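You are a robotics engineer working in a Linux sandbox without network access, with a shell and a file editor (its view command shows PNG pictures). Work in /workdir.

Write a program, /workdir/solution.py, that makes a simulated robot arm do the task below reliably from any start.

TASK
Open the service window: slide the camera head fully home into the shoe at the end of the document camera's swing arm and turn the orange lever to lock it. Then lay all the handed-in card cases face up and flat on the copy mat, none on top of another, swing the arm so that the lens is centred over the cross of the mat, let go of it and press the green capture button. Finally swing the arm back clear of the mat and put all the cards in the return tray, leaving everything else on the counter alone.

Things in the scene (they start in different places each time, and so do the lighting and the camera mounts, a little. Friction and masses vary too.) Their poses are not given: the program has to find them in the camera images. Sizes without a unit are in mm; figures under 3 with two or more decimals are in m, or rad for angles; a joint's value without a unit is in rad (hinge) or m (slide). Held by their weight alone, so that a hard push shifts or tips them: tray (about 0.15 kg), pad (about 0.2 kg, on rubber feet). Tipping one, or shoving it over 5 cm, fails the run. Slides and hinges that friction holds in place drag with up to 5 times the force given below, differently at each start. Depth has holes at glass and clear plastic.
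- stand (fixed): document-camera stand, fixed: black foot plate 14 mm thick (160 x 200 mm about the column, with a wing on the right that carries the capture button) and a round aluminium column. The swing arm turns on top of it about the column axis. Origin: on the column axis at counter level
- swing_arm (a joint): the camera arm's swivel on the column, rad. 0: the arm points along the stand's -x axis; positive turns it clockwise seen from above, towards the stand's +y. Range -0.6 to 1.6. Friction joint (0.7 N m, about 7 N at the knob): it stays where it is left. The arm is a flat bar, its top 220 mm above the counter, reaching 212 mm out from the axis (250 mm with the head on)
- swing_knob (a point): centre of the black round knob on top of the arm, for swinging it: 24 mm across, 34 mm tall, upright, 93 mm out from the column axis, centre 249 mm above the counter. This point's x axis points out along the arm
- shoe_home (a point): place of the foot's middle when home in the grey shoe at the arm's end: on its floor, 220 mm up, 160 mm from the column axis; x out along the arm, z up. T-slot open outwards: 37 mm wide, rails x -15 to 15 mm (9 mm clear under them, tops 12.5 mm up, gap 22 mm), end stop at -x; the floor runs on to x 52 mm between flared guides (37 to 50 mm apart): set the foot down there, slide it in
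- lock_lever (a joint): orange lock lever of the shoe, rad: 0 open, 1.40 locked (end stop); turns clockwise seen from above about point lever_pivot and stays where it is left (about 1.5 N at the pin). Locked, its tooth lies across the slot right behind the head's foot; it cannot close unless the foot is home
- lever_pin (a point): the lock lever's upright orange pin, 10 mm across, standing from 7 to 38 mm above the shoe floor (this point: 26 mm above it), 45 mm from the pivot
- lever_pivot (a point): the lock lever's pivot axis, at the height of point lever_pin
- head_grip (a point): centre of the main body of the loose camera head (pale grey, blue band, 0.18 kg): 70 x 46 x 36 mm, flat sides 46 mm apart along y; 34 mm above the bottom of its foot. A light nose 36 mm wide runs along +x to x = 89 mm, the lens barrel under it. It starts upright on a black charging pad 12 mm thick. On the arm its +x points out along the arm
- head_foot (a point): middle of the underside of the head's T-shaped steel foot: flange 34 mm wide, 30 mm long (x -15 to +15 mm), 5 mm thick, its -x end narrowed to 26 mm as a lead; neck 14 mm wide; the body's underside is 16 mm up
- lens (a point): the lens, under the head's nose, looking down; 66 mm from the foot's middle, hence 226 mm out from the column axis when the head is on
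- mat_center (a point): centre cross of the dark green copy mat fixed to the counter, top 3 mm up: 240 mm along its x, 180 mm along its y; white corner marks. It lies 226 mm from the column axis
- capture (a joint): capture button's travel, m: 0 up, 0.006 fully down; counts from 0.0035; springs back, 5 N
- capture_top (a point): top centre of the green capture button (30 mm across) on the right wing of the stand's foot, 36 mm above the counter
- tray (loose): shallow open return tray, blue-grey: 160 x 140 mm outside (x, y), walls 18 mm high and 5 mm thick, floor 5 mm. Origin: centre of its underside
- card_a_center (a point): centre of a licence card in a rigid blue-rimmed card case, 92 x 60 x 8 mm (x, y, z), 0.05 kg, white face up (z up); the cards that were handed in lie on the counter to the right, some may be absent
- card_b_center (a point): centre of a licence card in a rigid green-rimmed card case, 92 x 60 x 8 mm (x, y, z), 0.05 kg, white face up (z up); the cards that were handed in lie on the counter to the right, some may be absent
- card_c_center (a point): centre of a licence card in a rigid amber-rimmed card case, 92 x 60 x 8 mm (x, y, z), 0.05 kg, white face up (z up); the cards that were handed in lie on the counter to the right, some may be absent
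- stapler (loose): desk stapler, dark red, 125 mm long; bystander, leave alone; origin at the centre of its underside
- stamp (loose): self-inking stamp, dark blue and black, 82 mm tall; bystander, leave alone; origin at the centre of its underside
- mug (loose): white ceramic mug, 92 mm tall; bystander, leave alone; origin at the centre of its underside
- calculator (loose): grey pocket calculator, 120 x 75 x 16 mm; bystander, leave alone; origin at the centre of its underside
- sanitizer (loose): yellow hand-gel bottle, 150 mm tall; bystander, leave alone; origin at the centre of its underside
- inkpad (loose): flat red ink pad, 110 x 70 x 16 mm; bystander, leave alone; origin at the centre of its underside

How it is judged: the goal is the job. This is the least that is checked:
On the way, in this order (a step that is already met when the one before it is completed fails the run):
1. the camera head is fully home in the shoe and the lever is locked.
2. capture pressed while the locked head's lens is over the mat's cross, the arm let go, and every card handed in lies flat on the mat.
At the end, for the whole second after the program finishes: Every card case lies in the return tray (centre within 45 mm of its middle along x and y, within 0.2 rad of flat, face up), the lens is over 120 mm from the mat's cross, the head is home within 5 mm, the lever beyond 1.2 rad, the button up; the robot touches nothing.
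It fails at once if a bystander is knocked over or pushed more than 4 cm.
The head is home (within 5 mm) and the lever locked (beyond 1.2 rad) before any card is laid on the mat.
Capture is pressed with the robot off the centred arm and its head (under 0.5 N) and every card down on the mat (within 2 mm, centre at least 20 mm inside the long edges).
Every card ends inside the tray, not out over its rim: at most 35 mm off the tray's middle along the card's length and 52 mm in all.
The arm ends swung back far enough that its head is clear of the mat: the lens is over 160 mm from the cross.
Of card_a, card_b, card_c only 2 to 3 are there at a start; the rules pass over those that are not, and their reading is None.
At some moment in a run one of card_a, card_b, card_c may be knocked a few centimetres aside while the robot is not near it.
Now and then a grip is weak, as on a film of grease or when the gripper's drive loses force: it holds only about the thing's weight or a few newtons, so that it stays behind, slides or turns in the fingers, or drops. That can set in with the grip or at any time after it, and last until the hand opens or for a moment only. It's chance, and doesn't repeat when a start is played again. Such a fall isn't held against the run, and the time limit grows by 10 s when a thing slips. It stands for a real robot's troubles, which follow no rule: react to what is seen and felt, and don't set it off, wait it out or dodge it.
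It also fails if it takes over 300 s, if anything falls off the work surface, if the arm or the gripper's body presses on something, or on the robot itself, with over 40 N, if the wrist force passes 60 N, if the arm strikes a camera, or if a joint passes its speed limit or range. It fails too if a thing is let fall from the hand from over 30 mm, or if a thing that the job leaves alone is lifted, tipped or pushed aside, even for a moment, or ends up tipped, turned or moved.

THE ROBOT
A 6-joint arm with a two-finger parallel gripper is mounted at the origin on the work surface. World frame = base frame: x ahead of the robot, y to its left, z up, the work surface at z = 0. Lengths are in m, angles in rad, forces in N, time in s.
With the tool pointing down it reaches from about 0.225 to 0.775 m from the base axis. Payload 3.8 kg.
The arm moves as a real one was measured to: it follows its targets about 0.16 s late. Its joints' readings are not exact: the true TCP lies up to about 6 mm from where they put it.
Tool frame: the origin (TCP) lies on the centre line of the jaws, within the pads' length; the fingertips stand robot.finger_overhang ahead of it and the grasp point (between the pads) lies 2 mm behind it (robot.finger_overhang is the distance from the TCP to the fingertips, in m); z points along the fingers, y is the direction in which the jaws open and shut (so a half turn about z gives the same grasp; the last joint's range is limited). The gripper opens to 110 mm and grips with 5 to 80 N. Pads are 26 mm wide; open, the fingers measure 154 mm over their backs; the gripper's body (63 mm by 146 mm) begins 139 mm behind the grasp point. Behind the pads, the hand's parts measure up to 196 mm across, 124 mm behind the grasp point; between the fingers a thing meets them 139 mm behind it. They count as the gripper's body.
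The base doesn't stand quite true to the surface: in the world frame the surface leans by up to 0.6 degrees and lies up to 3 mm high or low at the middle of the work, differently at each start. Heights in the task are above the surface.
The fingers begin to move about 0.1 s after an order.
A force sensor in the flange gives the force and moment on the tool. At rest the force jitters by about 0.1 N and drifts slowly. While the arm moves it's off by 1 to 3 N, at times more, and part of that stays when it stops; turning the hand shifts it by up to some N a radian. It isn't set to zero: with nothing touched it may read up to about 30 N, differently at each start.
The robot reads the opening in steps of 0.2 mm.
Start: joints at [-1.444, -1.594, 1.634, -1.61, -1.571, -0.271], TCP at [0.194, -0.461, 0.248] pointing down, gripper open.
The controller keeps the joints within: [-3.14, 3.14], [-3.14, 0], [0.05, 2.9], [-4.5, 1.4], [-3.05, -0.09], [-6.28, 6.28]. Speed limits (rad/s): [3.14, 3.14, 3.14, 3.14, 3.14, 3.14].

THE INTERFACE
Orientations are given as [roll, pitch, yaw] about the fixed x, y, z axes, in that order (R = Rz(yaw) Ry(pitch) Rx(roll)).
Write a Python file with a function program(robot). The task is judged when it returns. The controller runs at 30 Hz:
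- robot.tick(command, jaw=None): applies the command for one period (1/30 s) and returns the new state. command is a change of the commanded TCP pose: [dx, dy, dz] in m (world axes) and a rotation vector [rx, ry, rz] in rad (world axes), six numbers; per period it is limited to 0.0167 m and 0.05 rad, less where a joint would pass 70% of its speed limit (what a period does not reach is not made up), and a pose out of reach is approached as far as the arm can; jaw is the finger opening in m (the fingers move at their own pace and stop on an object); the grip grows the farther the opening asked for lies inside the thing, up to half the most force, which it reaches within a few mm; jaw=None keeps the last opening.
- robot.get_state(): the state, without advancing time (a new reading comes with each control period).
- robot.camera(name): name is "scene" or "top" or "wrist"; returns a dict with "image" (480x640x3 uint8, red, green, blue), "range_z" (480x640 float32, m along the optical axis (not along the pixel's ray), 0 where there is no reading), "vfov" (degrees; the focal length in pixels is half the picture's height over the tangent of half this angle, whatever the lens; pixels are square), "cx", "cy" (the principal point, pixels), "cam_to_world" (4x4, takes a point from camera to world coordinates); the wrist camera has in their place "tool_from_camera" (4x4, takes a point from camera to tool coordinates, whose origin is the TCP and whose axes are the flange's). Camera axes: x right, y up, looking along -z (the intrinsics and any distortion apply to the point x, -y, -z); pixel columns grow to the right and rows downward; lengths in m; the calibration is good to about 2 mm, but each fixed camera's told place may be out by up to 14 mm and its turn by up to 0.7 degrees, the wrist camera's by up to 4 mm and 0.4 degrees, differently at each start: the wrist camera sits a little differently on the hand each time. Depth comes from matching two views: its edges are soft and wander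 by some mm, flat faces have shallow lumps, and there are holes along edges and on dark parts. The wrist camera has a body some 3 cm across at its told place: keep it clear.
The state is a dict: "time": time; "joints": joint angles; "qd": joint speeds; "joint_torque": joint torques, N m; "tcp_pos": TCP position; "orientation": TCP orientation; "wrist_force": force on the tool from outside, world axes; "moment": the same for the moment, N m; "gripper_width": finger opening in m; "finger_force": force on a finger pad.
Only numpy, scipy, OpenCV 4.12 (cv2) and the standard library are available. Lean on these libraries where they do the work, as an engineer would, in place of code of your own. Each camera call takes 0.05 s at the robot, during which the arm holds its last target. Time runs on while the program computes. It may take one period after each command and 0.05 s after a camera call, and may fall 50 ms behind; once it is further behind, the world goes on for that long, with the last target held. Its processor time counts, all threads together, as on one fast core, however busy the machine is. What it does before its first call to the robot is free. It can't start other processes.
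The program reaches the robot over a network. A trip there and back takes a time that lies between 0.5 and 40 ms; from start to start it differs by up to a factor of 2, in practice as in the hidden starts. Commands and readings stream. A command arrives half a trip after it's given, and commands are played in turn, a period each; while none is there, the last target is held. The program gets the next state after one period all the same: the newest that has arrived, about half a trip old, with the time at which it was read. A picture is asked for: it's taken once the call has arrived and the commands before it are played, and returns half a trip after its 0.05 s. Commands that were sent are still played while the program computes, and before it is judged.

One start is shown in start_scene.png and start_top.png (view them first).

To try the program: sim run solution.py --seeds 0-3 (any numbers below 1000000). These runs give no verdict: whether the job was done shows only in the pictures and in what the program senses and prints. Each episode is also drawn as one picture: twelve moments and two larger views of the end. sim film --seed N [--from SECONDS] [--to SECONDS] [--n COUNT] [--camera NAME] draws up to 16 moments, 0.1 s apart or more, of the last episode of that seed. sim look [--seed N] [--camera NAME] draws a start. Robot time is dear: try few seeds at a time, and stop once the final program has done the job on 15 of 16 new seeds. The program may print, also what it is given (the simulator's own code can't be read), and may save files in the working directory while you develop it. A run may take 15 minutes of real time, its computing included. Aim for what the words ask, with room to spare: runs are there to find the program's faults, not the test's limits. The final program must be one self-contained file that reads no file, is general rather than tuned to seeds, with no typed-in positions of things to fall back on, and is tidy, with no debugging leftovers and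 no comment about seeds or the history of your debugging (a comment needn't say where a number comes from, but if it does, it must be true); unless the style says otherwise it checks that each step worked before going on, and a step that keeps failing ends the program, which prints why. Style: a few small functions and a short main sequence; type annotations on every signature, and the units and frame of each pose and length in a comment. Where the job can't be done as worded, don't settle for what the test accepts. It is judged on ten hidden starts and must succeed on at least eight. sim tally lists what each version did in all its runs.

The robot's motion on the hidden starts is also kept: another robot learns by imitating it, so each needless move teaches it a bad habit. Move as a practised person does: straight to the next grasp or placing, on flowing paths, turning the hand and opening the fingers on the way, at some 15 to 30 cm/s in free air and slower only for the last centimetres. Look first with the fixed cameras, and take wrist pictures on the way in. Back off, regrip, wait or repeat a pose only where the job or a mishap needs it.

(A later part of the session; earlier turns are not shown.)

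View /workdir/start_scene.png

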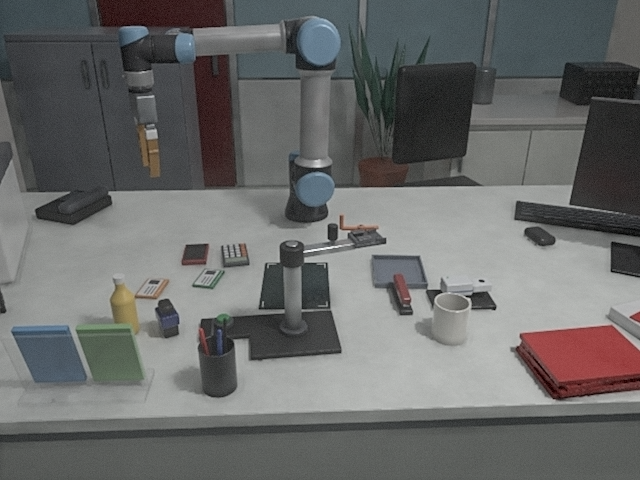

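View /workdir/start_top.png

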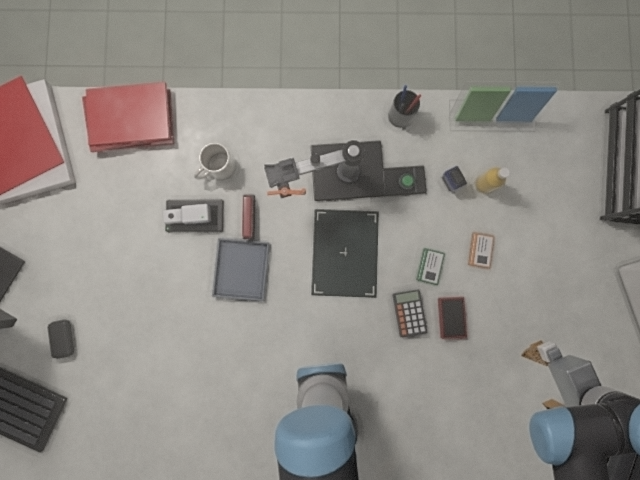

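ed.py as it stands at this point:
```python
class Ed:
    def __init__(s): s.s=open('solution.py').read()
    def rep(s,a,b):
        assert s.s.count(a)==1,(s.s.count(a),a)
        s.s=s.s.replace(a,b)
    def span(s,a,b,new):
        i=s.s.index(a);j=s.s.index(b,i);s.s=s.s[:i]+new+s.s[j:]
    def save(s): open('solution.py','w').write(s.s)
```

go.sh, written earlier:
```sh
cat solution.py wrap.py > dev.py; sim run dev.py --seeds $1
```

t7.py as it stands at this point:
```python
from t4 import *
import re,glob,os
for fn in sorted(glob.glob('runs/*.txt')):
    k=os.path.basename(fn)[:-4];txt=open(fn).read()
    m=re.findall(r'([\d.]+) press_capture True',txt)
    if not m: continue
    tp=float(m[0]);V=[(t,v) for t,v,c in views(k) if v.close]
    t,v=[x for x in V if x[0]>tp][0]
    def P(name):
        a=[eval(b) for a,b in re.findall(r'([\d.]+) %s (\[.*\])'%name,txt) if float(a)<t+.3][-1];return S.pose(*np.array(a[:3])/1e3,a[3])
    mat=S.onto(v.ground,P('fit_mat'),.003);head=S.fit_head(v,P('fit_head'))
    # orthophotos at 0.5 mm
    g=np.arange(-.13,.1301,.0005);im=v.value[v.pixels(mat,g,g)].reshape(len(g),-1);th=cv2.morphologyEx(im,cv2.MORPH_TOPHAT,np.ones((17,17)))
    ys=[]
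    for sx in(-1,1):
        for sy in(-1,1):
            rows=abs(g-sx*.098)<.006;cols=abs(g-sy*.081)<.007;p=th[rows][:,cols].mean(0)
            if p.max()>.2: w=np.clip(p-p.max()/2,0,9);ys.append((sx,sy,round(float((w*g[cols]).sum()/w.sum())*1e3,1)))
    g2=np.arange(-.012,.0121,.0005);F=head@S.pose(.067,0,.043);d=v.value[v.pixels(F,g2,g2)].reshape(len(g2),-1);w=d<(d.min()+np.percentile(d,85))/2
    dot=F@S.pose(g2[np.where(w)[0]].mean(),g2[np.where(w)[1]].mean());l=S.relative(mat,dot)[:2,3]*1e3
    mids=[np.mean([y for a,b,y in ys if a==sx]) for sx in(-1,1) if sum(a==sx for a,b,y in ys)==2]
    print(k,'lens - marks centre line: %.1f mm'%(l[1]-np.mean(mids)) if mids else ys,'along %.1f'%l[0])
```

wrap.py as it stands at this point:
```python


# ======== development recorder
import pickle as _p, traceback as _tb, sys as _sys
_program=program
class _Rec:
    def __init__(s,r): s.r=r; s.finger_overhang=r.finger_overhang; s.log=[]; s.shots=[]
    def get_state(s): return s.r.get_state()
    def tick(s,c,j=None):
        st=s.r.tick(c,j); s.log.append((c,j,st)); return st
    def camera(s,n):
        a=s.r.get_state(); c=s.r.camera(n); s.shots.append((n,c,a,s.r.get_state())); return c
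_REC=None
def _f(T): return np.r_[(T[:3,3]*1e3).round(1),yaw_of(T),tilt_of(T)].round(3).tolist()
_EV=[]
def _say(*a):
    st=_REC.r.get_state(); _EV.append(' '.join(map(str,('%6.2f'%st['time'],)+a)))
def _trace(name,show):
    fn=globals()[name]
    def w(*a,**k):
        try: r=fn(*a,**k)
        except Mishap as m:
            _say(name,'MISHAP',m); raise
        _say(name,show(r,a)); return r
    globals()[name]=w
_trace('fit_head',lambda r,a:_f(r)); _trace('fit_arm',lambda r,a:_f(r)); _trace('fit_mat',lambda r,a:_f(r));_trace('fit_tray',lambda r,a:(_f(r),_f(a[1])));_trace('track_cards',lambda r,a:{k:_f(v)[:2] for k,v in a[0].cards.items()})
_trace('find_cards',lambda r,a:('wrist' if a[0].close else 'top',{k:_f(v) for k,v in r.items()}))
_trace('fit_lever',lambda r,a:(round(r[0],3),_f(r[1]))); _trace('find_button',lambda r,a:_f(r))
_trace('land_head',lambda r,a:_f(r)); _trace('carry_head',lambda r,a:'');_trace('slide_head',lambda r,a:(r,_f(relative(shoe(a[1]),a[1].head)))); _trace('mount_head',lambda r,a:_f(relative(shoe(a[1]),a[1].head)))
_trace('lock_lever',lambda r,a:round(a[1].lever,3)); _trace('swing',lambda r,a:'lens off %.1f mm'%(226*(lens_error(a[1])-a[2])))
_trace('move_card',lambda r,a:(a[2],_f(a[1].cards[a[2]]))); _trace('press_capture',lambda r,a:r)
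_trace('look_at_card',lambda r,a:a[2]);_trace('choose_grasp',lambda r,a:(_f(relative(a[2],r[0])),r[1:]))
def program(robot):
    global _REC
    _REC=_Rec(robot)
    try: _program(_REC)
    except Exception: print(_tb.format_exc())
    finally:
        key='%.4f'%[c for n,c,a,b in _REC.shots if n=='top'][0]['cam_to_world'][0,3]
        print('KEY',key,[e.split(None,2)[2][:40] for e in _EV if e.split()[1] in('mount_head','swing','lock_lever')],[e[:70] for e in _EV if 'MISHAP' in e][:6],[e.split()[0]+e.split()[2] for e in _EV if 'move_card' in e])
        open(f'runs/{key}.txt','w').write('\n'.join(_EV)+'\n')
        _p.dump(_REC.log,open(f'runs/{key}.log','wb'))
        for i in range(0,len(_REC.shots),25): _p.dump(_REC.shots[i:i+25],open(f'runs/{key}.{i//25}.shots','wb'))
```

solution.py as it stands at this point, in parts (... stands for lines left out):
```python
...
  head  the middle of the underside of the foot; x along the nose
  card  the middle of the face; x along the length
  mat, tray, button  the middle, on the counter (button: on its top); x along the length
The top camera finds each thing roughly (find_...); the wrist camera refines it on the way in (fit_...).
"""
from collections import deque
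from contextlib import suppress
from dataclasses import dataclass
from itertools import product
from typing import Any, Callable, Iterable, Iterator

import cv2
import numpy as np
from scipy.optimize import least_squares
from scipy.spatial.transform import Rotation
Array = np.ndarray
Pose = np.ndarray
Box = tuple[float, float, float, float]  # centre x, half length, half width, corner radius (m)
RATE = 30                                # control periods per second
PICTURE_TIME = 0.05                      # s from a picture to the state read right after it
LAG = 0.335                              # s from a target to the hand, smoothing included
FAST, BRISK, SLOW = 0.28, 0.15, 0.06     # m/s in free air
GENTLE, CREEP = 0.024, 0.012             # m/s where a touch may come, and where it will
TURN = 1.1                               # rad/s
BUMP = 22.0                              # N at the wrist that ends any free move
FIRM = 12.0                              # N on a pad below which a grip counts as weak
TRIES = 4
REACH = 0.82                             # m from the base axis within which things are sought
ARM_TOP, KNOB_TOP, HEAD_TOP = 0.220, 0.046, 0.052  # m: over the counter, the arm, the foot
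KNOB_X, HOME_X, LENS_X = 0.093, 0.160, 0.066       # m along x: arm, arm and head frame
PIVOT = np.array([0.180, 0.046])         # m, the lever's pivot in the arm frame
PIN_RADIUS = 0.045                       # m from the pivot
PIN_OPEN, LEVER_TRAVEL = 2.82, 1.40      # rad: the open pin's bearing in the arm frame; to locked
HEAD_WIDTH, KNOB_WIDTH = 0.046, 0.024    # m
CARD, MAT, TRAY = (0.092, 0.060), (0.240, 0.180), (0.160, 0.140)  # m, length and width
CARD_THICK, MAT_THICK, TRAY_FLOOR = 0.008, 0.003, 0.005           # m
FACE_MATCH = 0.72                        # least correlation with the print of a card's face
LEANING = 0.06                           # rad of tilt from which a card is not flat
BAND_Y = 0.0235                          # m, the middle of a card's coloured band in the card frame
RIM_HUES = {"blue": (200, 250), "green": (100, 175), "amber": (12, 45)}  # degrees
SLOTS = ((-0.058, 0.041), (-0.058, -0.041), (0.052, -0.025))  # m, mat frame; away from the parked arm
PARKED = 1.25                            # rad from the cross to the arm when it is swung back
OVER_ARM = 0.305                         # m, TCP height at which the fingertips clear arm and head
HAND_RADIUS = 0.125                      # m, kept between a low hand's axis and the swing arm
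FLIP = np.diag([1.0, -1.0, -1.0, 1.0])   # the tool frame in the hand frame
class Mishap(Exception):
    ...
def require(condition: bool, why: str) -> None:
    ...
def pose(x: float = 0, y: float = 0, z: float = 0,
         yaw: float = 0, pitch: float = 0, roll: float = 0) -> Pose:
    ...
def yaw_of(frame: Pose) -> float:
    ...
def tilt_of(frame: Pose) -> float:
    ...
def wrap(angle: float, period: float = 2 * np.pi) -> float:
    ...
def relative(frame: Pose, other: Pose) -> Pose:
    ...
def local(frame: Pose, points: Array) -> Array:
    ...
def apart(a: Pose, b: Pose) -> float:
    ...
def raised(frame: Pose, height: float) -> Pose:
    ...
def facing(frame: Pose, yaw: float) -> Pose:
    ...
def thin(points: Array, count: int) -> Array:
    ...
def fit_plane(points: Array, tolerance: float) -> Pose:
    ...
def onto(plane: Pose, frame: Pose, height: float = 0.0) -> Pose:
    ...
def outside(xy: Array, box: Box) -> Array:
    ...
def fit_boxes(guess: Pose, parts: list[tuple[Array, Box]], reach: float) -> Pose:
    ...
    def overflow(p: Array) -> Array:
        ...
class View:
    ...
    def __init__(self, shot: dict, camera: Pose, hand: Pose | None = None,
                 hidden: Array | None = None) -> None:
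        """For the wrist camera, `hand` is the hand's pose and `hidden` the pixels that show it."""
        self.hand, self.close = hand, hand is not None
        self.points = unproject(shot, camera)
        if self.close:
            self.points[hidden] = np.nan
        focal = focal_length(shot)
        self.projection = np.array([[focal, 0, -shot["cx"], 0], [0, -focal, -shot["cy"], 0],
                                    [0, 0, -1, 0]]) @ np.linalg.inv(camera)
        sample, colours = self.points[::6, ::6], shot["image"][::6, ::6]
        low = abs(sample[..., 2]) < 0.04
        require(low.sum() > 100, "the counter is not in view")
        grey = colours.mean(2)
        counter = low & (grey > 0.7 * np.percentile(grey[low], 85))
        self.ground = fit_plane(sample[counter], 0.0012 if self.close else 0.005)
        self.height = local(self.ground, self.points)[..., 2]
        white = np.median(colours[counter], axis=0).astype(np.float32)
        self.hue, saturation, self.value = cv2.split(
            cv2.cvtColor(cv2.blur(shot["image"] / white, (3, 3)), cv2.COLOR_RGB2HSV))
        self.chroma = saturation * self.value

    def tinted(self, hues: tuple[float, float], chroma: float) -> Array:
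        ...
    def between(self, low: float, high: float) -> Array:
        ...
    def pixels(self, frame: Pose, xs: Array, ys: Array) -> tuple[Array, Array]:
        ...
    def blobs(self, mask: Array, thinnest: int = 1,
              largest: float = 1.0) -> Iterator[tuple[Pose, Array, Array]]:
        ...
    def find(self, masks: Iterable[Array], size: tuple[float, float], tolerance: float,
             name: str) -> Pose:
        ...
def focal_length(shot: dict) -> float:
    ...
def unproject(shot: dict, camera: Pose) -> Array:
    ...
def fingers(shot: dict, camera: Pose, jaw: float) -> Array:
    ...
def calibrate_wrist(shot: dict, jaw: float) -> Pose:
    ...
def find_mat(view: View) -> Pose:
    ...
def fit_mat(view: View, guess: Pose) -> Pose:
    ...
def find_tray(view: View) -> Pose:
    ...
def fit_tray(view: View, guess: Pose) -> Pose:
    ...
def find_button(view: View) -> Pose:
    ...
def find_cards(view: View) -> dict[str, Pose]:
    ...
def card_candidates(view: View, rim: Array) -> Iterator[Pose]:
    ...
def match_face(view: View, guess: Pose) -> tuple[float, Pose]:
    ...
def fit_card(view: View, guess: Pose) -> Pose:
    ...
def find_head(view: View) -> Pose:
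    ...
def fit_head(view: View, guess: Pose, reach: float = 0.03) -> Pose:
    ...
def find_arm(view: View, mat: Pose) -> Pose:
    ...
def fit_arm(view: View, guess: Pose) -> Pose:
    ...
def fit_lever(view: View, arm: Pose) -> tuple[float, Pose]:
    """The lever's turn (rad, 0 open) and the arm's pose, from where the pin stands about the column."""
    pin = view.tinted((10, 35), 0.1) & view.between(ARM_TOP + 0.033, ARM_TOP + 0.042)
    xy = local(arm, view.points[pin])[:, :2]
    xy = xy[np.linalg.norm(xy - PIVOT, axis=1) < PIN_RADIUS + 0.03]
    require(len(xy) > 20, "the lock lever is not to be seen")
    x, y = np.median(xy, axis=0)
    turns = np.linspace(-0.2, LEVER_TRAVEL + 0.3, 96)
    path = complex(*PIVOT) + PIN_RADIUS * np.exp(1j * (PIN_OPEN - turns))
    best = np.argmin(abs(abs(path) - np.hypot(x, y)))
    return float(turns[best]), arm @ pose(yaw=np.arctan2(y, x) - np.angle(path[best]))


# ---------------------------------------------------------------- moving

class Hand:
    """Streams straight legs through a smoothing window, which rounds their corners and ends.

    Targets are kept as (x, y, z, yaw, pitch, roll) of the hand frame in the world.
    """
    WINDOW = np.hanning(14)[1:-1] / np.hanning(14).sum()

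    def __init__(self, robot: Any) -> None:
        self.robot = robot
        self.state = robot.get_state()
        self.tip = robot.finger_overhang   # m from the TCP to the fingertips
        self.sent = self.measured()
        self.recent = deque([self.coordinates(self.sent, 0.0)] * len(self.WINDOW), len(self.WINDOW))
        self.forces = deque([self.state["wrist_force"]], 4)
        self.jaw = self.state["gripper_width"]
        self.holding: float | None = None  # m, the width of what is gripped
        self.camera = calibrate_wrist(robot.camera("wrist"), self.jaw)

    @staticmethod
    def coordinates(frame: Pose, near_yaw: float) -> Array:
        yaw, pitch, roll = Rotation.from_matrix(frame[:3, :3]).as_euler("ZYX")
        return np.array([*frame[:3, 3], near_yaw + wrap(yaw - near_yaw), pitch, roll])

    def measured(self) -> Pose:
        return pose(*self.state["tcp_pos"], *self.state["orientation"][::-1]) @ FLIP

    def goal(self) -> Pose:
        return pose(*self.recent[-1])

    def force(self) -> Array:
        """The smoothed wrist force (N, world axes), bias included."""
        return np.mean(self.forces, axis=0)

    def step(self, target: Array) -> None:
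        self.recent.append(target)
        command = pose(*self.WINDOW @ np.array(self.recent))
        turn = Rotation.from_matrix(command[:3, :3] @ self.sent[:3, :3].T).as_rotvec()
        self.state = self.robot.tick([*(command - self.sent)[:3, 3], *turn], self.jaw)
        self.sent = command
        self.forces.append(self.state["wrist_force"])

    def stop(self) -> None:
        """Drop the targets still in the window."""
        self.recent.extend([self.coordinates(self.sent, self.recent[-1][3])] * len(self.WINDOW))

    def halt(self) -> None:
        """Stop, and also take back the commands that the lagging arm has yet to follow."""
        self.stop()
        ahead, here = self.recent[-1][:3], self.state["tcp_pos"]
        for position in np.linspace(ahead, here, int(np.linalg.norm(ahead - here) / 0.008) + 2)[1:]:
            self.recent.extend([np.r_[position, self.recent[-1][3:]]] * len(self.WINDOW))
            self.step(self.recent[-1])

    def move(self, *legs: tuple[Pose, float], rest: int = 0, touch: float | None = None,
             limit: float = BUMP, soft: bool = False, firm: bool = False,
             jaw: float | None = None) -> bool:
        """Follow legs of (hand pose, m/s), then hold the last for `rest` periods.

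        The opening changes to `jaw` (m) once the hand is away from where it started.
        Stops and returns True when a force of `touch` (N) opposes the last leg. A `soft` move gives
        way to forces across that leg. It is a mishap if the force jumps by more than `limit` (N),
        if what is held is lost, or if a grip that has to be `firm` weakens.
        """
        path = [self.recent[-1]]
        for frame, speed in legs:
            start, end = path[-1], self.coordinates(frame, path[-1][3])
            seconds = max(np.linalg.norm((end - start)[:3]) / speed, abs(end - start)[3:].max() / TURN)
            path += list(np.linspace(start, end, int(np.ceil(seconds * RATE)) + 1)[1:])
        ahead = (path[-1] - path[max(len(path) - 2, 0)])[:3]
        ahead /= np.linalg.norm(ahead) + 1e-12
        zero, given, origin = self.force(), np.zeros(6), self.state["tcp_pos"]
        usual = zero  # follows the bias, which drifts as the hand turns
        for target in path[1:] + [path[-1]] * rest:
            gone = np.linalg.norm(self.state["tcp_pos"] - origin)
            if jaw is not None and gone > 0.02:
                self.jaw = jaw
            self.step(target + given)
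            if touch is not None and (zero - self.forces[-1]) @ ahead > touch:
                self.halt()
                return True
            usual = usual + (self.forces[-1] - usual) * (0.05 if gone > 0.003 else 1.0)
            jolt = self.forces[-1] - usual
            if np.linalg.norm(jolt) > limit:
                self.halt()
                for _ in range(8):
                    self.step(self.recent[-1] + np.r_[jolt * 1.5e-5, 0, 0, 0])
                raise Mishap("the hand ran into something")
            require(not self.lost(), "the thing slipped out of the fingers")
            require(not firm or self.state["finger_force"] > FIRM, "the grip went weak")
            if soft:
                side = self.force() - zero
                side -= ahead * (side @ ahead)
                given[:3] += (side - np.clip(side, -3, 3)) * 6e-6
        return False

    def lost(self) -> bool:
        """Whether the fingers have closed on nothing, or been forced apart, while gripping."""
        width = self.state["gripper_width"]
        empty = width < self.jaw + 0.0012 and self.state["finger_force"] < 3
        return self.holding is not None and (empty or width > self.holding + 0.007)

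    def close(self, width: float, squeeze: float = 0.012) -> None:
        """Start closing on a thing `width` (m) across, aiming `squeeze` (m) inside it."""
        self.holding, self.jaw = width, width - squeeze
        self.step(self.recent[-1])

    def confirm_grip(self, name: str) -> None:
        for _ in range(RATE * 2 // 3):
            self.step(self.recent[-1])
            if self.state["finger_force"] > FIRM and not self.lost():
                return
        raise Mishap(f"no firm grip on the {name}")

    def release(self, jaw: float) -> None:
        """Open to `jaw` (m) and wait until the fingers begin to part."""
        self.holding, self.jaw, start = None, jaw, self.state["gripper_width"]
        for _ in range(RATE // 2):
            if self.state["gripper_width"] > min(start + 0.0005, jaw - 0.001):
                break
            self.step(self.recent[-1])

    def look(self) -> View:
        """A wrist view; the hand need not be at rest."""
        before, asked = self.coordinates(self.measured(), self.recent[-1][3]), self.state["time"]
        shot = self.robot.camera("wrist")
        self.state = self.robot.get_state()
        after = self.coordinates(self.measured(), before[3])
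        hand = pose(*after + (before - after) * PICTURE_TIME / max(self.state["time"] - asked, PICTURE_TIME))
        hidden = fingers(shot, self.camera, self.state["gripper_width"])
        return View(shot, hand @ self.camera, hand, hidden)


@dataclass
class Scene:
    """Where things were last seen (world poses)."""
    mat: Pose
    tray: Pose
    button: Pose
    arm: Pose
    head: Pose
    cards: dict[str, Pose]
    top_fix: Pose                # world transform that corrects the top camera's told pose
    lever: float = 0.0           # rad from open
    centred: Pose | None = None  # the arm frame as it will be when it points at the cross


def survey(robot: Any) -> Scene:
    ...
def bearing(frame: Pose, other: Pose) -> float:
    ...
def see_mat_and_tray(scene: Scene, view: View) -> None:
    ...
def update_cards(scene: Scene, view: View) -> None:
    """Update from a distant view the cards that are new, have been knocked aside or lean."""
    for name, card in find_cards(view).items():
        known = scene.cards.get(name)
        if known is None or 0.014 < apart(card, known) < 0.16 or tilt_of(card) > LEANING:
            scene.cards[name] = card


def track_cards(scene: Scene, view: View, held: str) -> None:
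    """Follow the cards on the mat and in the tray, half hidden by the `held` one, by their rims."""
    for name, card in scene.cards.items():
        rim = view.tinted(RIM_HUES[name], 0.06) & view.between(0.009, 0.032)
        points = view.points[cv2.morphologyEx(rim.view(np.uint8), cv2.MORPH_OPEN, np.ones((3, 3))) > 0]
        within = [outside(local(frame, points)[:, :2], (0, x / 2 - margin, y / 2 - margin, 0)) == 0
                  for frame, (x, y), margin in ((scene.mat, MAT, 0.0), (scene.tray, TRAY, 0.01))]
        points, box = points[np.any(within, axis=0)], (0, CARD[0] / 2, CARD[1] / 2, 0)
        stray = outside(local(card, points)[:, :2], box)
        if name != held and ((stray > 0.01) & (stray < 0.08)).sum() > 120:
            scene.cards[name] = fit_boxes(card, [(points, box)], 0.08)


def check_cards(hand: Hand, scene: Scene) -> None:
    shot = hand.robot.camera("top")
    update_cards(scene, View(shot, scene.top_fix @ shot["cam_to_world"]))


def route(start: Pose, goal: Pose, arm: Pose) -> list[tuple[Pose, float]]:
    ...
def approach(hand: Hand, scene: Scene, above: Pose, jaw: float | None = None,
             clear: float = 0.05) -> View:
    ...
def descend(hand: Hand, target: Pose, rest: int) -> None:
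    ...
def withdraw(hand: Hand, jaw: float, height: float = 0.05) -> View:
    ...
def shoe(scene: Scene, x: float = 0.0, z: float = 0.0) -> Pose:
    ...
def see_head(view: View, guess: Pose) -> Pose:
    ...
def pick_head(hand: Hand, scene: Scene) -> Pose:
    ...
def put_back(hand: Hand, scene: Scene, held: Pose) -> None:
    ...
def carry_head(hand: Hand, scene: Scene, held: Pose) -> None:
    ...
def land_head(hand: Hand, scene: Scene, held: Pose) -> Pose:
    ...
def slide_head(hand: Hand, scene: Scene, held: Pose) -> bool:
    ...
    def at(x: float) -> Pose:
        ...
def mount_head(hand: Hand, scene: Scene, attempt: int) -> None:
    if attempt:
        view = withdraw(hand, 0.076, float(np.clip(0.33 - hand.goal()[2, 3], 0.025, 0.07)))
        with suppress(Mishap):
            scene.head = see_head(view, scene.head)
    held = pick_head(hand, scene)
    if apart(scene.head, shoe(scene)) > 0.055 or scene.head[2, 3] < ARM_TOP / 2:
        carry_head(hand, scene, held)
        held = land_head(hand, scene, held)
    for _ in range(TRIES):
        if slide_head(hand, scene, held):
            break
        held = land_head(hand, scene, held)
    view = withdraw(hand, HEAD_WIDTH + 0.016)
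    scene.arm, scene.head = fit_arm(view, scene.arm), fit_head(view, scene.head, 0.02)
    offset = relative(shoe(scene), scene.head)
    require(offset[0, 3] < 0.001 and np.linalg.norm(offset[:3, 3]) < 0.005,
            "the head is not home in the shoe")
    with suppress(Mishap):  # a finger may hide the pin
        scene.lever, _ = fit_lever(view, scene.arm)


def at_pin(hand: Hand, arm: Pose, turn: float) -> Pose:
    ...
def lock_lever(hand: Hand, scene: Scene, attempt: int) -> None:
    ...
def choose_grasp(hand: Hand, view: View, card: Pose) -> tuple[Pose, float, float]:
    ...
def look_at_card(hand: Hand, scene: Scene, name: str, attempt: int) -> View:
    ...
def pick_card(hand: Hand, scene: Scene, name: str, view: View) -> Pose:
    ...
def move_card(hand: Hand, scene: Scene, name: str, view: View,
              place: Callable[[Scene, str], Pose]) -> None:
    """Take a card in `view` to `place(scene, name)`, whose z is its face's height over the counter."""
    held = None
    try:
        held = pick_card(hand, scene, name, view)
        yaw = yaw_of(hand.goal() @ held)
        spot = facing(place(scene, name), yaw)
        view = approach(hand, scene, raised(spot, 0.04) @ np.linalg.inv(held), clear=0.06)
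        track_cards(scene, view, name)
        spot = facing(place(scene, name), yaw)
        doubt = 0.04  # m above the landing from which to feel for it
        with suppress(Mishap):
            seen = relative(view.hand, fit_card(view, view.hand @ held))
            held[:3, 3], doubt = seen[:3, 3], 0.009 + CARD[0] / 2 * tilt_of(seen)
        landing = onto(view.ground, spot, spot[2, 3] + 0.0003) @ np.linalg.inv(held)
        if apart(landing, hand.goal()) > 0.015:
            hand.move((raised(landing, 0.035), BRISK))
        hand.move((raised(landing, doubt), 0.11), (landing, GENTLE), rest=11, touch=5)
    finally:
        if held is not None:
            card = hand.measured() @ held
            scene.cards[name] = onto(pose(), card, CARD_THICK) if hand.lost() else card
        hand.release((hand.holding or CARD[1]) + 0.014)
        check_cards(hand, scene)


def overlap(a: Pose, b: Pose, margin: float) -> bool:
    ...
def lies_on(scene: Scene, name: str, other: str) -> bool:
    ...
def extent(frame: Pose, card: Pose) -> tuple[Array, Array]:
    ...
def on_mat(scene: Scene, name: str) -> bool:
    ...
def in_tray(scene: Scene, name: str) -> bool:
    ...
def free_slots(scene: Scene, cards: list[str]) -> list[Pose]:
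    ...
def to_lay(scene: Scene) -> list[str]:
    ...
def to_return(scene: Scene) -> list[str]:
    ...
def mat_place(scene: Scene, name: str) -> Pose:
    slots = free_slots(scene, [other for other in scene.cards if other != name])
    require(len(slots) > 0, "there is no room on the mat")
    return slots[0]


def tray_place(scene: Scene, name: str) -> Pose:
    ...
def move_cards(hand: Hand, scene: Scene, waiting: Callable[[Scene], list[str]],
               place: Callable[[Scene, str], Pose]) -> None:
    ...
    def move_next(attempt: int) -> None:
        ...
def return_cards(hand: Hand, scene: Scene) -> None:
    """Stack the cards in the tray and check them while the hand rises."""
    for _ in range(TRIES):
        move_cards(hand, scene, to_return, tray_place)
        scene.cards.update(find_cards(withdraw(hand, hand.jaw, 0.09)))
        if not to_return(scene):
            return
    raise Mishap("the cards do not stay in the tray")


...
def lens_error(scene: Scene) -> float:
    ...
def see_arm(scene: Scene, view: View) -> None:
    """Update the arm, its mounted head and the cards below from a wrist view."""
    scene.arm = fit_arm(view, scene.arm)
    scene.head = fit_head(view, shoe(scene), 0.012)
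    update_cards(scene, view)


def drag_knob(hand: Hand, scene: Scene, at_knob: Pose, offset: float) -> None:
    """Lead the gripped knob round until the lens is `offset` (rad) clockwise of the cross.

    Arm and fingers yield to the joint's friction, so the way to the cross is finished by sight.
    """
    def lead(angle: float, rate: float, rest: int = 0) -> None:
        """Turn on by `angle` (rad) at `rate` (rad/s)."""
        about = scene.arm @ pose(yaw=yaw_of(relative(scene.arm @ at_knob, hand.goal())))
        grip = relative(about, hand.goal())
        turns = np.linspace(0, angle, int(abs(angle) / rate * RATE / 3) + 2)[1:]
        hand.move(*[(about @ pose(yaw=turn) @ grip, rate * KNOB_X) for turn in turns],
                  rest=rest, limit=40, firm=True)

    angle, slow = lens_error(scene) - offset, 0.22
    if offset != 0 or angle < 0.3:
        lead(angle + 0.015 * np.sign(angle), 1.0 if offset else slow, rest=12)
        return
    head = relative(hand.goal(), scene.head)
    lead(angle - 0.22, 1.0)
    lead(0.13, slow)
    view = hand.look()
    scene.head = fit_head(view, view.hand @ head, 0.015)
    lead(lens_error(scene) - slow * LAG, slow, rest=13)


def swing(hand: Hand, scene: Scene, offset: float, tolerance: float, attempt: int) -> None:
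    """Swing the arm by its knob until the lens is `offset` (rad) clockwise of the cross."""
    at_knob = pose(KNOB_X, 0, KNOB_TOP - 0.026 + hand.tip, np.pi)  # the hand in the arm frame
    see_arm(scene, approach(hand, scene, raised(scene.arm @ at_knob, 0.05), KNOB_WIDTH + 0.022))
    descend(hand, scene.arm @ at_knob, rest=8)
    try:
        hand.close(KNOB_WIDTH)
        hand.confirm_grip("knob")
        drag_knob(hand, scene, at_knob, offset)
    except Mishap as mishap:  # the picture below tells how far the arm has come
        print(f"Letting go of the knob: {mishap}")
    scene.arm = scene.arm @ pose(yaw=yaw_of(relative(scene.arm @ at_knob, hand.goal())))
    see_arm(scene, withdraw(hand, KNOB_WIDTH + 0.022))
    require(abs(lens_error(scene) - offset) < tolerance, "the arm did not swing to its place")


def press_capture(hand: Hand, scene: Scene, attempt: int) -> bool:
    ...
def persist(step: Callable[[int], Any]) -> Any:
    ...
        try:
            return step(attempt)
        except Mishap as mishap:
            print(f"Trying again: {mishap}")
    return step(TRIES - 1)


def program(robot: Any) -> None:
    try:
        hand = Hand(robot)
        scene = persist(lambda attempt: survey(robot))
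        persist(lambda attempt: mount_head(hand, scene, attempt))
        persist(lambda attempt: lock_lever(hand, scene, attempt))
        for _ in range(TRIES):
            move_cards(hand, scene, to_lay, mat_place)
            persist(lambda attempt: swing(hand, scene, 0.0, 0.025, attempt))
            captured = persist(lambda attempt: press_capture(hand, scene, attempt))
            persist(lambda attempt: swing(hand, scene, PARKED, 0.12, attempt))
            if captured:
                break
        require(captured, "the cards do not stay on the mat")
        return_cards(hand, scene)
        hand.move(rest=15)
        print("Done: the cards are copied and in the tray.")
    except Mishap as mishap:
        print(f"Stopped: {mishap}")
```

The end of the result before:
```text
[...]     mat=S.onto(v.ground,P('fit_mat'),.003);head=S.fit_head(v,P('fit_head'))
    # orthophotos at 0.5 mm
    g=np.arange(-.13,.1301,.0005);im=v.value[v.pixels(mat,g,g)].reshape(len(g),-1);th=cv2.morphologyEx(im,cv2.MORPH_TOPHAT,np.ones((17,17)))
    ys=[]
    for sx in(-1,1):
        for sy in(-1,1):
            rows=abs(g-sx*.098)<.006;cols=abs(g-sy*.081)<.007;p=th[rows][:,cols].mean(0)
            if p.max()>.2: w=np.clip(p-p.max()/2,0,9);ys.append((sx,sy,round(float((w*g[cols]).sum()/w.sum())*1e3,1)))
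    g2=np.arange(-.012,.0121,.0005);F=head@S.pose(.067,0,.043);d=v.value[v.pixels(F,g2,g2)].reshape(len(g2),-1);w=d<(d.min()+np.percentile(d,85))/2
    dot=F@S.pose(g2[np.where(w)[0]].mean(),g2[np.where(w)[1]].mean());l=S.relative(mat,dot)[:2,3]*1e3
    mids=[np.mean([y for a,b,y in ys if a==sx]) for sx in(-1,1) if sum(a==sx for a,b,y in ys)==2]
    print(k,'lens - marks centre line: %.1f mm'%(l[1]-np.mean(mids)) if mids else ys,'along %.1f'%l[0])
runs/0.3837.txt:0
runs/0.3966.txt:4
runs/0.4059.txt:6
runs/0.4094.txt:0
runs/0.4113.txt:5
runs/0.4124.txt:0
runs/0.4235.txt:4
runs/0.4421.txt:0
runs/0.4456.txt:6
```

```bash
cd /workdir && sim film --seed 100 --from 4.5 --to 12 --n 16 --camera wrist; cp pics/$(ls -t pics | head -1) pics/b.png; sim film --seed 101 --from 15 --to 36 --n 16 --camera wrist; cp pics/$(ls -t pics | head -1) pics/c.png; cat t4.py
```

View /workdir/pics/b.png

View /workdir/pics/c.png

```text
picture: /workdir/pics/part_2_100.png
picture: /workdir/pics/part_3_101.png
from t1 import *
import rd,sys
def views(k):
    o=rd.load(k);cam=S.calibrate_wrist(o['shots'][0][1],.1104);fix=S.survey(R(o['shots'][1][1])).top_fix
    for n,c,a,b in o['shots'][1:]:
        if n=='top': yield a['time'],S.View(c,fix@c['cam_to_world']),c
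        else:
            w=.05/max(b['time']-a['time'],.05);H=Tof(b)@S.FLIP;H[:3,3]+=(a['tcp_pos']-b['tcp_pos'])*w
            yield a['time'],S.View(c,H@cam,H,S.fingers(c,cam,b['gripper_width'])),c
if __name__=='__main__':
  rows=[]
  for k in ('0.4111','0.4124','0.4054'):
    for t,v,c in views(k):
        if v.close and not (k=='0.4124' and 78<t<79): continue
        for n,x in S.find_cards(v).items():
            band=v.pixels(x,(-.03,-.01,.01,.03),(.0225,));photo=v.pixels(x,(-.029,-.025,-.021),(-.01,-.004,.002));blank=v.pixels(x,(-.005,.005,.015,.025),(-.02,-.016));text=v.pixels(x,(-.005,.005,.015,.025),(-.008,0,.008))
            w=v.value[blank].mean()
            rows.append((v.value[text].mean()/w,v.value[blank].min()/w,(v.value[blank].min()-v.value[photo].max()),v.saturation[blank].mean()/v.saturation[band].mean(),w,k,round(t,1),n,f(x)[:2]))
        if v.close:
            cv2.imwrite('pics/a.png',c['image'][...,::-1]);rim=v.between(.005,.05)&v.tinted(S.RIM_HUES['blue'],.04)
            for ch in np.geomspace(.32,.04,10): print(round(ch,2),[(s*1e3).round() for b,s,_ in v.blobs(rim&(v.chroma>ch),7)])
  rows.sort(key=lambda r:r[2])
  for r in rows[:10]+rows[-3:]: print(np.array(r[:5]),r[5:])
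  print(np.percentile([r[:5] for r in rows],[0,5,50,95,100],axis=0))
```

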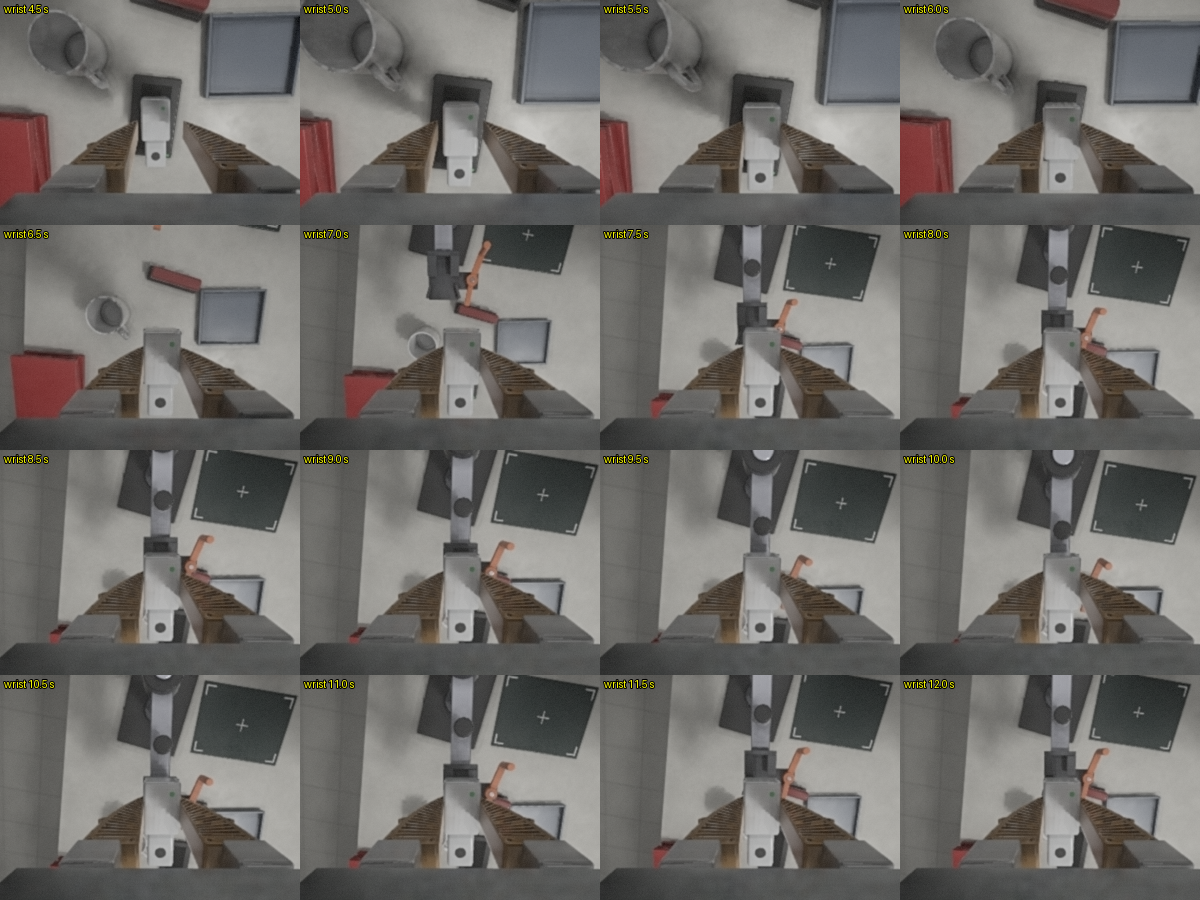

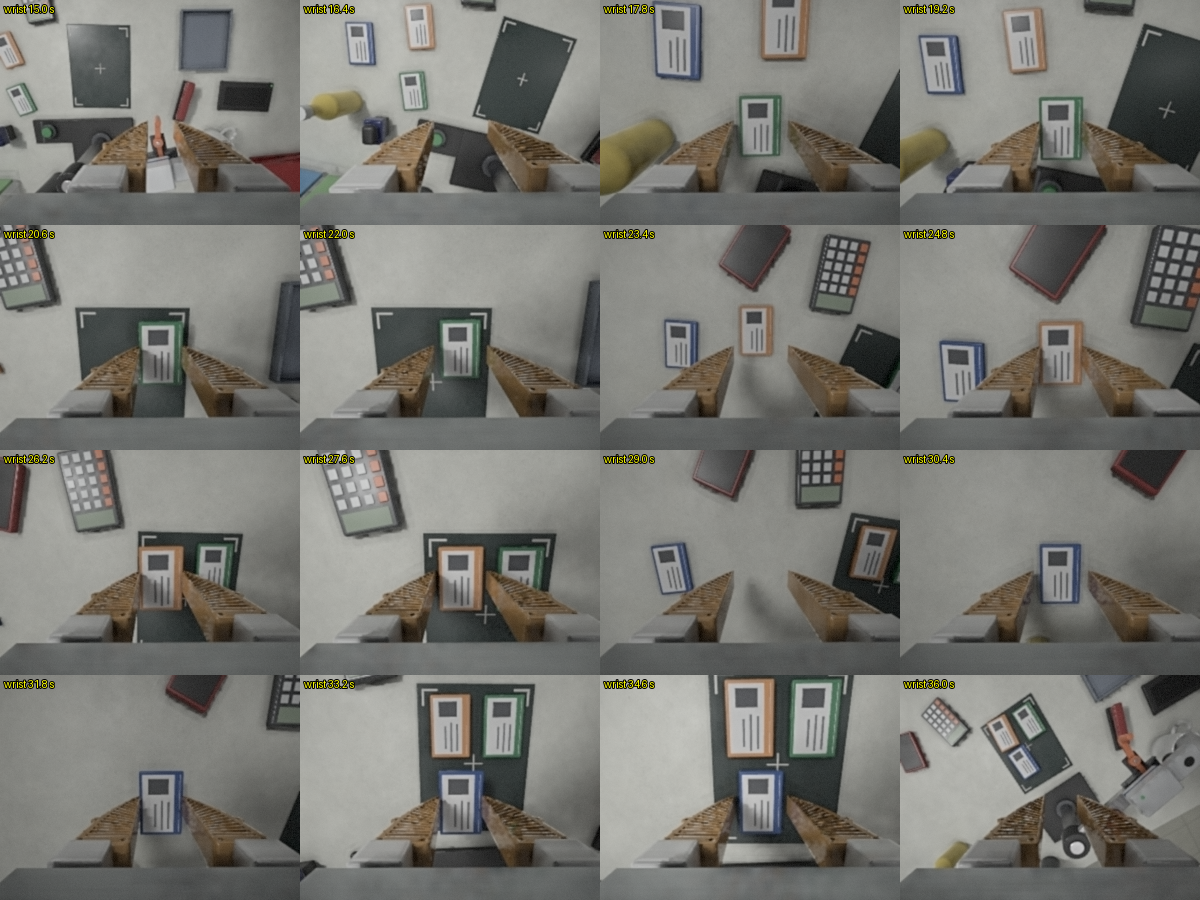

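```bash
cd /workdir && cp solution.py sol_v17.py && python3 - <<'E'
from ed import Ed
e=Ed()
e.span('def track_cards(','def check_cards(','''def track_card(scene: Scene, view: View, name: str) -> Pose:
    """Where a half-hidden card on the mat or in the tray lies: under its rim, off the bare ground."""
    step, search = 0.002, 40  # m between samples; samples to look either way
    card = scene.cards[name]
    size = np.rint(np.divide(CARD, step)).astype(int) - 2
    xs, ys = (step * (np.arange(n + 2 * search) - (n - 1) / 2 - search) for n in size)
    offsets = np.arange(-search, search + 1)
    rim, bare = view.tinted(RIM_HUES[name], 0.06) & view.between(0.009, 0.032), view.height < 0.0065
    options = []
    for turn in (0, 0.15, -0.15, 0.3, -0.3):
        frame = onto(view.ground, card @ pose(yaw=turn), MAT_THICK + CARD_THICK)
        spots = view.pixels(frame, xs, ys)
        within = [outside(local(area, view.points[spots])[:, :2], (0, x / 2 - wall, y / 2 - wall, 0)) == 0
                  for area, (x, y), wall in ((scene.mat, MAT, 0.0), (scene.tray, TRAY, 0.01))]
        votes = (rim[spots] & np.any(within, axis=0)).astype(np.float32) - bare[spots]
        scores = cv2.matchTemplate(votes.reshape(len(xs), len(ys)), np.ones(size, np.float32), cv2.TM_CCORR)
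        if turn == 0:
            options.append((scores[search, search] + 100, card))  # what it takes to count as moved
        _, score, _, (j, i) = cv2.minMaxLoc(scores - np.hypot(*np.meshgrid(offsets, offsets)))
        options.append((score - 100 * abs(turn), card @ pose(yaw=turn) @ pose(*step * offsets[[i, j]])))
    return max(options, key=lambda option: option[0])[1]


''')
e.rep('''        track_cards(scene, view, name)
''','''        scene.cards.update({other: track_card(scene, view, other) for other in scene.cards
                            if other != name and (on_mat(scene, other) or in_tray(scene, other))})
''')
e.rep('''        if self.close:
            self.points[hidden] = np.nan
''','''        if self.close:
            self.points[hidden] = np.nan
        self.points[[0, -1]] = self.points[:, [0, -1]] = np.nan  # where `pixels` puts what is out of view
''')
e.save()
E
cat > t9.py <<'E'
from t4 import *
import re,glob,os,time
ims=[]
for fn in sorted(glob.glob('runs/*.txt')):
    k=os.path.basename(fn)[:-4];txt=open(fn).read()
    try: V=[(t,v,c) for t,v,c in views(k) if v.close]
    except Exception as ex: print(k,ex); continue
    P=lambda a:S.pose(*np.array(a[:3])/1e3,a[3])
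    mat=P(eval(re.findall(r'fit_mat (\[.*\])',txt)[-1]));tr=eval(re.findall(r'fit_tray (.*)',txt)[-1]);tray=P(tr[0] if isinstance(tr,tuple) else tr)
    sc=S.Scene(mat,tray,None,None,None,{},None)
    L=[l.split(None,2) for l in txt.splitlines()]
    for n,l in enumerate(L):
        if l[1]=='find_cards' and l[2][2]=='w':
            for a,b in eval(l[2])[1].items(): sc.cards[a]=P(b)
        if l[1]=='move_card' and 'MISHAP' not in l[2]:
            name,p=eval(l[2]);t=float(l[0])
            tv,v,c=[x for x in V if x[0]<t][-1]
            for o in sc.cards:
                if o!=name and (S.on_mat(sc,o) or S.in_tray(sc,o)):
                    t0=time.process_time();r=S.track_card(sc,v,o);dt=time.process_time()-t0
                    d=S.relative(sc.cards[o],r)
                    print(k,round(tv,1),'held',name,o,(d[:2,3]*1e3).round(),round(S.yaw_of(d),2),'%.0f ms'%(dt*1e3))
                    if r is not sc.cards[o]:
                        im=c['image'][...,::-1].copy()
                        for F,col in((sc.cards[o],(0,0,255)),(r,(0,255,255))):
                            rr,cc=v.pixels(S.onto(v.ground,F,.011),np.array([-.046,.046]),np.array([-.03,.03]));q=np.c_[cc,rr][[0,1,3,2]].astype(np.int32);cv2.polylines(im,[q],True,col,1)
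                        cv2.putText(im,f'{k} {tv:.1f} {o}',(5,470),0,.8,(0,255,255),2);ims.append(im)
            sc.cards[name]=P(p)
while len(ims)%3: ims.append(0*ims[0])
cv2.imwrite('pics/a.png',cv2.resize(np.vstack([np.hstack(ims[i:i+3]) for i in range(0,len(ims),3)]),None,fx=.75,fy=.75))
E
OMP_NUM_THREADS=1 python3 t9.py
```

View /workdir/pics/a.png

```text
0.3966 28.0 held blue green [46. 20.] -0.0 28 ms
0.3966 54.7 held green blue [0. 0.] -0.0 25 ms
0.3966 63.7 held blue green [ 0. -0.] 0.0 27 ms
0.4059 26.8 held blue green [-0.  0.] -0.0 29 ms
0.4059 33.8 held amber blue [-0. -0.] -0.0 30 ms
0.4059 33.8 held amber green [-0.  0.] -0.0 28 ms
0.4059 55.8 held amber blue [-0.  0.] -0.0 27 ms
0.4059 55.8 held amber green [0. 0.] -0.0 30 ms
0.4059 61.1 held green blue [-0.  0.] -0.0 26 ms
0.4059 61.1 held green amber [ 0. -0.] -0.0 33 ms
0.4059 70.1 held blue green [0. 0.] 0.0 37 ms
0.4059 70.1 held blue amber [ 0. -0.] -0.0 26 ms
0.4113 26.9 held green amber [  6. -40.] 0.0 21 ms
0.4113 46.2 held green amber [  8. -40.] 0.0 21 ms
0.4113 65.1 held green amber [  8. -40.] 0.0 18 ms
0.4113 83.9 held green amber [  6. -40.] 0.0 22 ms
0.4235 28.4 held amber green [0. 0.] 0.0 20 ms
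0.4235 60.7 held amber green [ 0. -0.] -0.0 18 ms
0.4456 26.0 held green amber [0. 0.] 0.0 20 ms
0.4456 32.5 held blue green [0. 0.] 0.0 17 ms
0.4456 32.5 held blue amber [0. 0.] 0.0 16 ms
0.4456 55.2 held blue green [0. 0.] -0.0 15 ms
0.4456 55.2 held blue amber [-2.  6.] -0.0 17 ms
0.4456 61.1 held amber blue [ 0. -0.] 0.0 16 ms
0.4456 61.1 held amber green [0. 0.] -0.0 14 ms
0.4456 67.5 held green blue [ 0. -0.] 0.0 16 ms
0.4456 67.5 held green amber [-0.  0.] 0.0 16 ms
```

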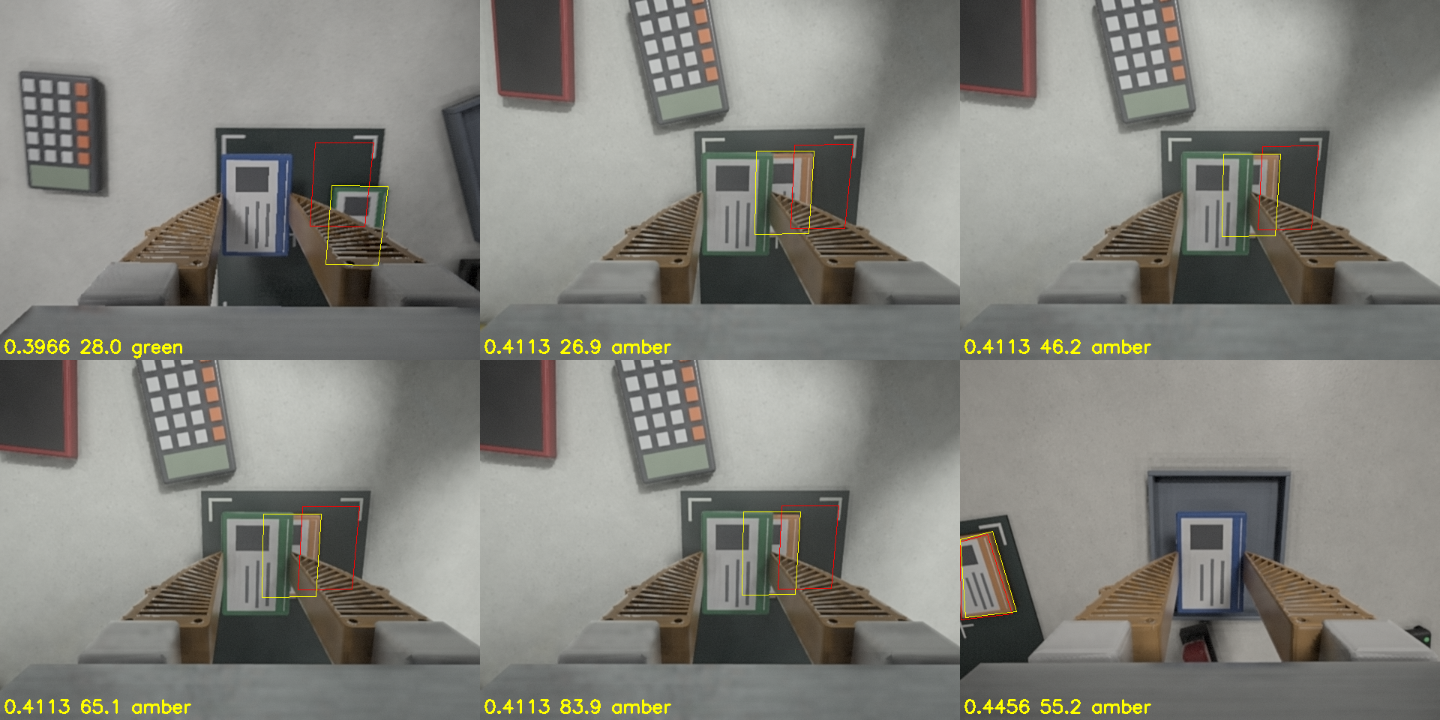

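```bash
cd /workdir && python3 - <<'E'
from ed import Ed
e=Ed()
e.rep("from dataclasses import dataclass\n","from dataclasses import dataclass, field\n")
e.rep('''    centred: Pose | None = None  # the arm frame as it will be when it points at the cross
''','''    centred: Pose | None = None  # the arm frame as it will be when it points at the cross
    handed_in: dict[str, Pose] = field(default_factory=dict)  # where each card was first picked up
''')
e.rep('''    card = scene.cards[name]
    grasp, width, hand.jaw''','''    card = scene.cards[name]
    scene.handed_in.setdefault(name, card)
    grasp, width, hand.jaw''')
e.rep('''    slots = free_slots(scene, [other for other in scene.cards if other != name])
    require(len(slots) > 0, "there is no room on the mat")
    return slots[0]
''','''    """A free place on the mat or, while a card astray there leaves none, back on the counter."""
    slots = free_slots(scene, [other for other in scene.cards if other != name])
    return slots[0] if slots else onto(pose(), scene.handed_in[name], CARD_THICK)
''')
e.rep("def drag_knob(hand: Hand, scene: Scene, at_knob: Pose, offset: float)",'''def at_knob(hand: Hand, arm: Pose) -> Pose:
    """The hand round the knob, the jaws across the arm."""
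    return arm @ pose(KNOB_X, 0, KNOB_TOP - 0.026 + hand.tip, np.pi)


def look_at_knob(hand: Hand, scene: Scene) -> None:
    see_arm(scene, approach(hand, scene, raised(at_knob(hand, scene.arm), 0.05), KNOB_WIDTH + 0.022))


def led_arm(hand: Hand, scene: Scene) -> Pose:
    """The arm's pose, turned as far as the hand has led its knob."""
    return scene.arm @ pose(yaw=yaw_of(relative(at_knob(hand, scene.arm), hand.goal())))


def drag_knob(hand: Hand, scene: Scene, offset: float)''')
e.rep("about = scene.arm @ pose(yaw=yaw_of(relative(scene.arm @ at_knob, hand.goal())))","about = led_arm(hand, scene)")
e.span('    """Swing the arm by its knob until','    try:','''    """From above the knob, swing the arm until the lens is `offset` (rad) clockwise of the cross."""
    if attempt:
        look_at_knob(hand, scene)
    descend(hand, at_knob(hand, scene.arm), rest=8)
''')
e.rep("drag_knob(hand, scene, at_knob, offset)","drag_knob(hand, scene, offset)")
e.rep("scene.arm = scene.arm @ pose(yaw=yaw_of(relative(scene.arm @ at_knob, hand.goal())))","scene.arm = led_arm(hand, scene)")
e.rep("def program(robot",'''def copy_cards(hand: Hand, scene: Scene) -> bool:
    """Lay out and capture the cards, ending with the arm parked; False if one was out of place."""
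    move_cards(hand, scene, to_lay, mat_place)
    persist(lambda attempt: look_at_knob(hand, scene))
    if to_lay(scene):
        return False
    persist(lambda attempt: swing(hand, scene, 0.0, 0.025, attempt))
    captured = persist(lambda attempt: press_capture(hand, scene, attempt))
    persist(lambda attempt: look_at_knob(hand, scene))
    persist(lambda attempt: swing(hand, scene, PARKED, 0.12, attempt))
    return captured


def program(robot''')
e.span("        for _ in range(TRIES):\n            move_cards(hand, scene, to_lay","        return_cards(hand, scene)\n        hand.move",'''        require(any(copy_cards(hand, scene) for _ in range(TRIES)), "the cards do not stay on the mat")
''')
e.save()
E
awk 'length>110' solution.py; sed -i "s/_trace('track_cards',lambda r,a:{k:_f(v)\[:2\] for k,v in a\[0\].cards.items()})/_trace('track_card',lambda r,a:(a[2],_f(r)))/" wrap.py; grep -c "'track_card'" wrap.py; sh go.sh 100; cat lg.py
```

```text
1
seed 100: ran (63.58 s, 0.59 s of it while the program computed)
  peaks (forces smoothed over 0.04 s; joint_speed as a share of its limit): {'wrist_N': 20.34, 'joint_speed': 0.4}
  printed:
    Trying again: the thing slipped out of the fingers
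    Done: the cards are copied and in the tray.
    KEY 0.4337 ['[0.5, 1.5, 0.1, 0.001, 0.003]', '1.4', 'lens off 0.1 mm', 'lens off 0.2 mm'] [' 55.22 move_card MISHAP the thing slipped out of the fingers'] ["21.91('amber',", "28.80('green',", "51.34('amber',", '55.22MISHAP', "60.80('green',"]
seed 100 drawn, picture: /workdir/pics/film_52_100.png
1 run
import sys,pickle,numpy as np
np.set_printoptions(suppress=True,linewidth=200)
import rd;o=rd.load(sys.argv[1]);t0,t1=float(sys.argv[2]),float(sys.argv[3]);k=int(sys.argv[4]) if len(sys.argv)>4 else 2
L=[l for l in o['log'] if t0<=l[2]['time']<=t1];f0=L[0][2]['wrist_force']
for c,j,s in L[::k]: print('%.2f'%s['time'],(s['tcp_pos']*1e3).round(1),'%.2f'%s['orientation'][2],'v%.0f'%(np.linalg.norm(c[:3])*3e4),(s['wrist_force']-f0).round(1),'w%.1f/%.0f'%(s['gripper_width']*1e3,j*1e3),'%.0f'%s['finger_force'])
```

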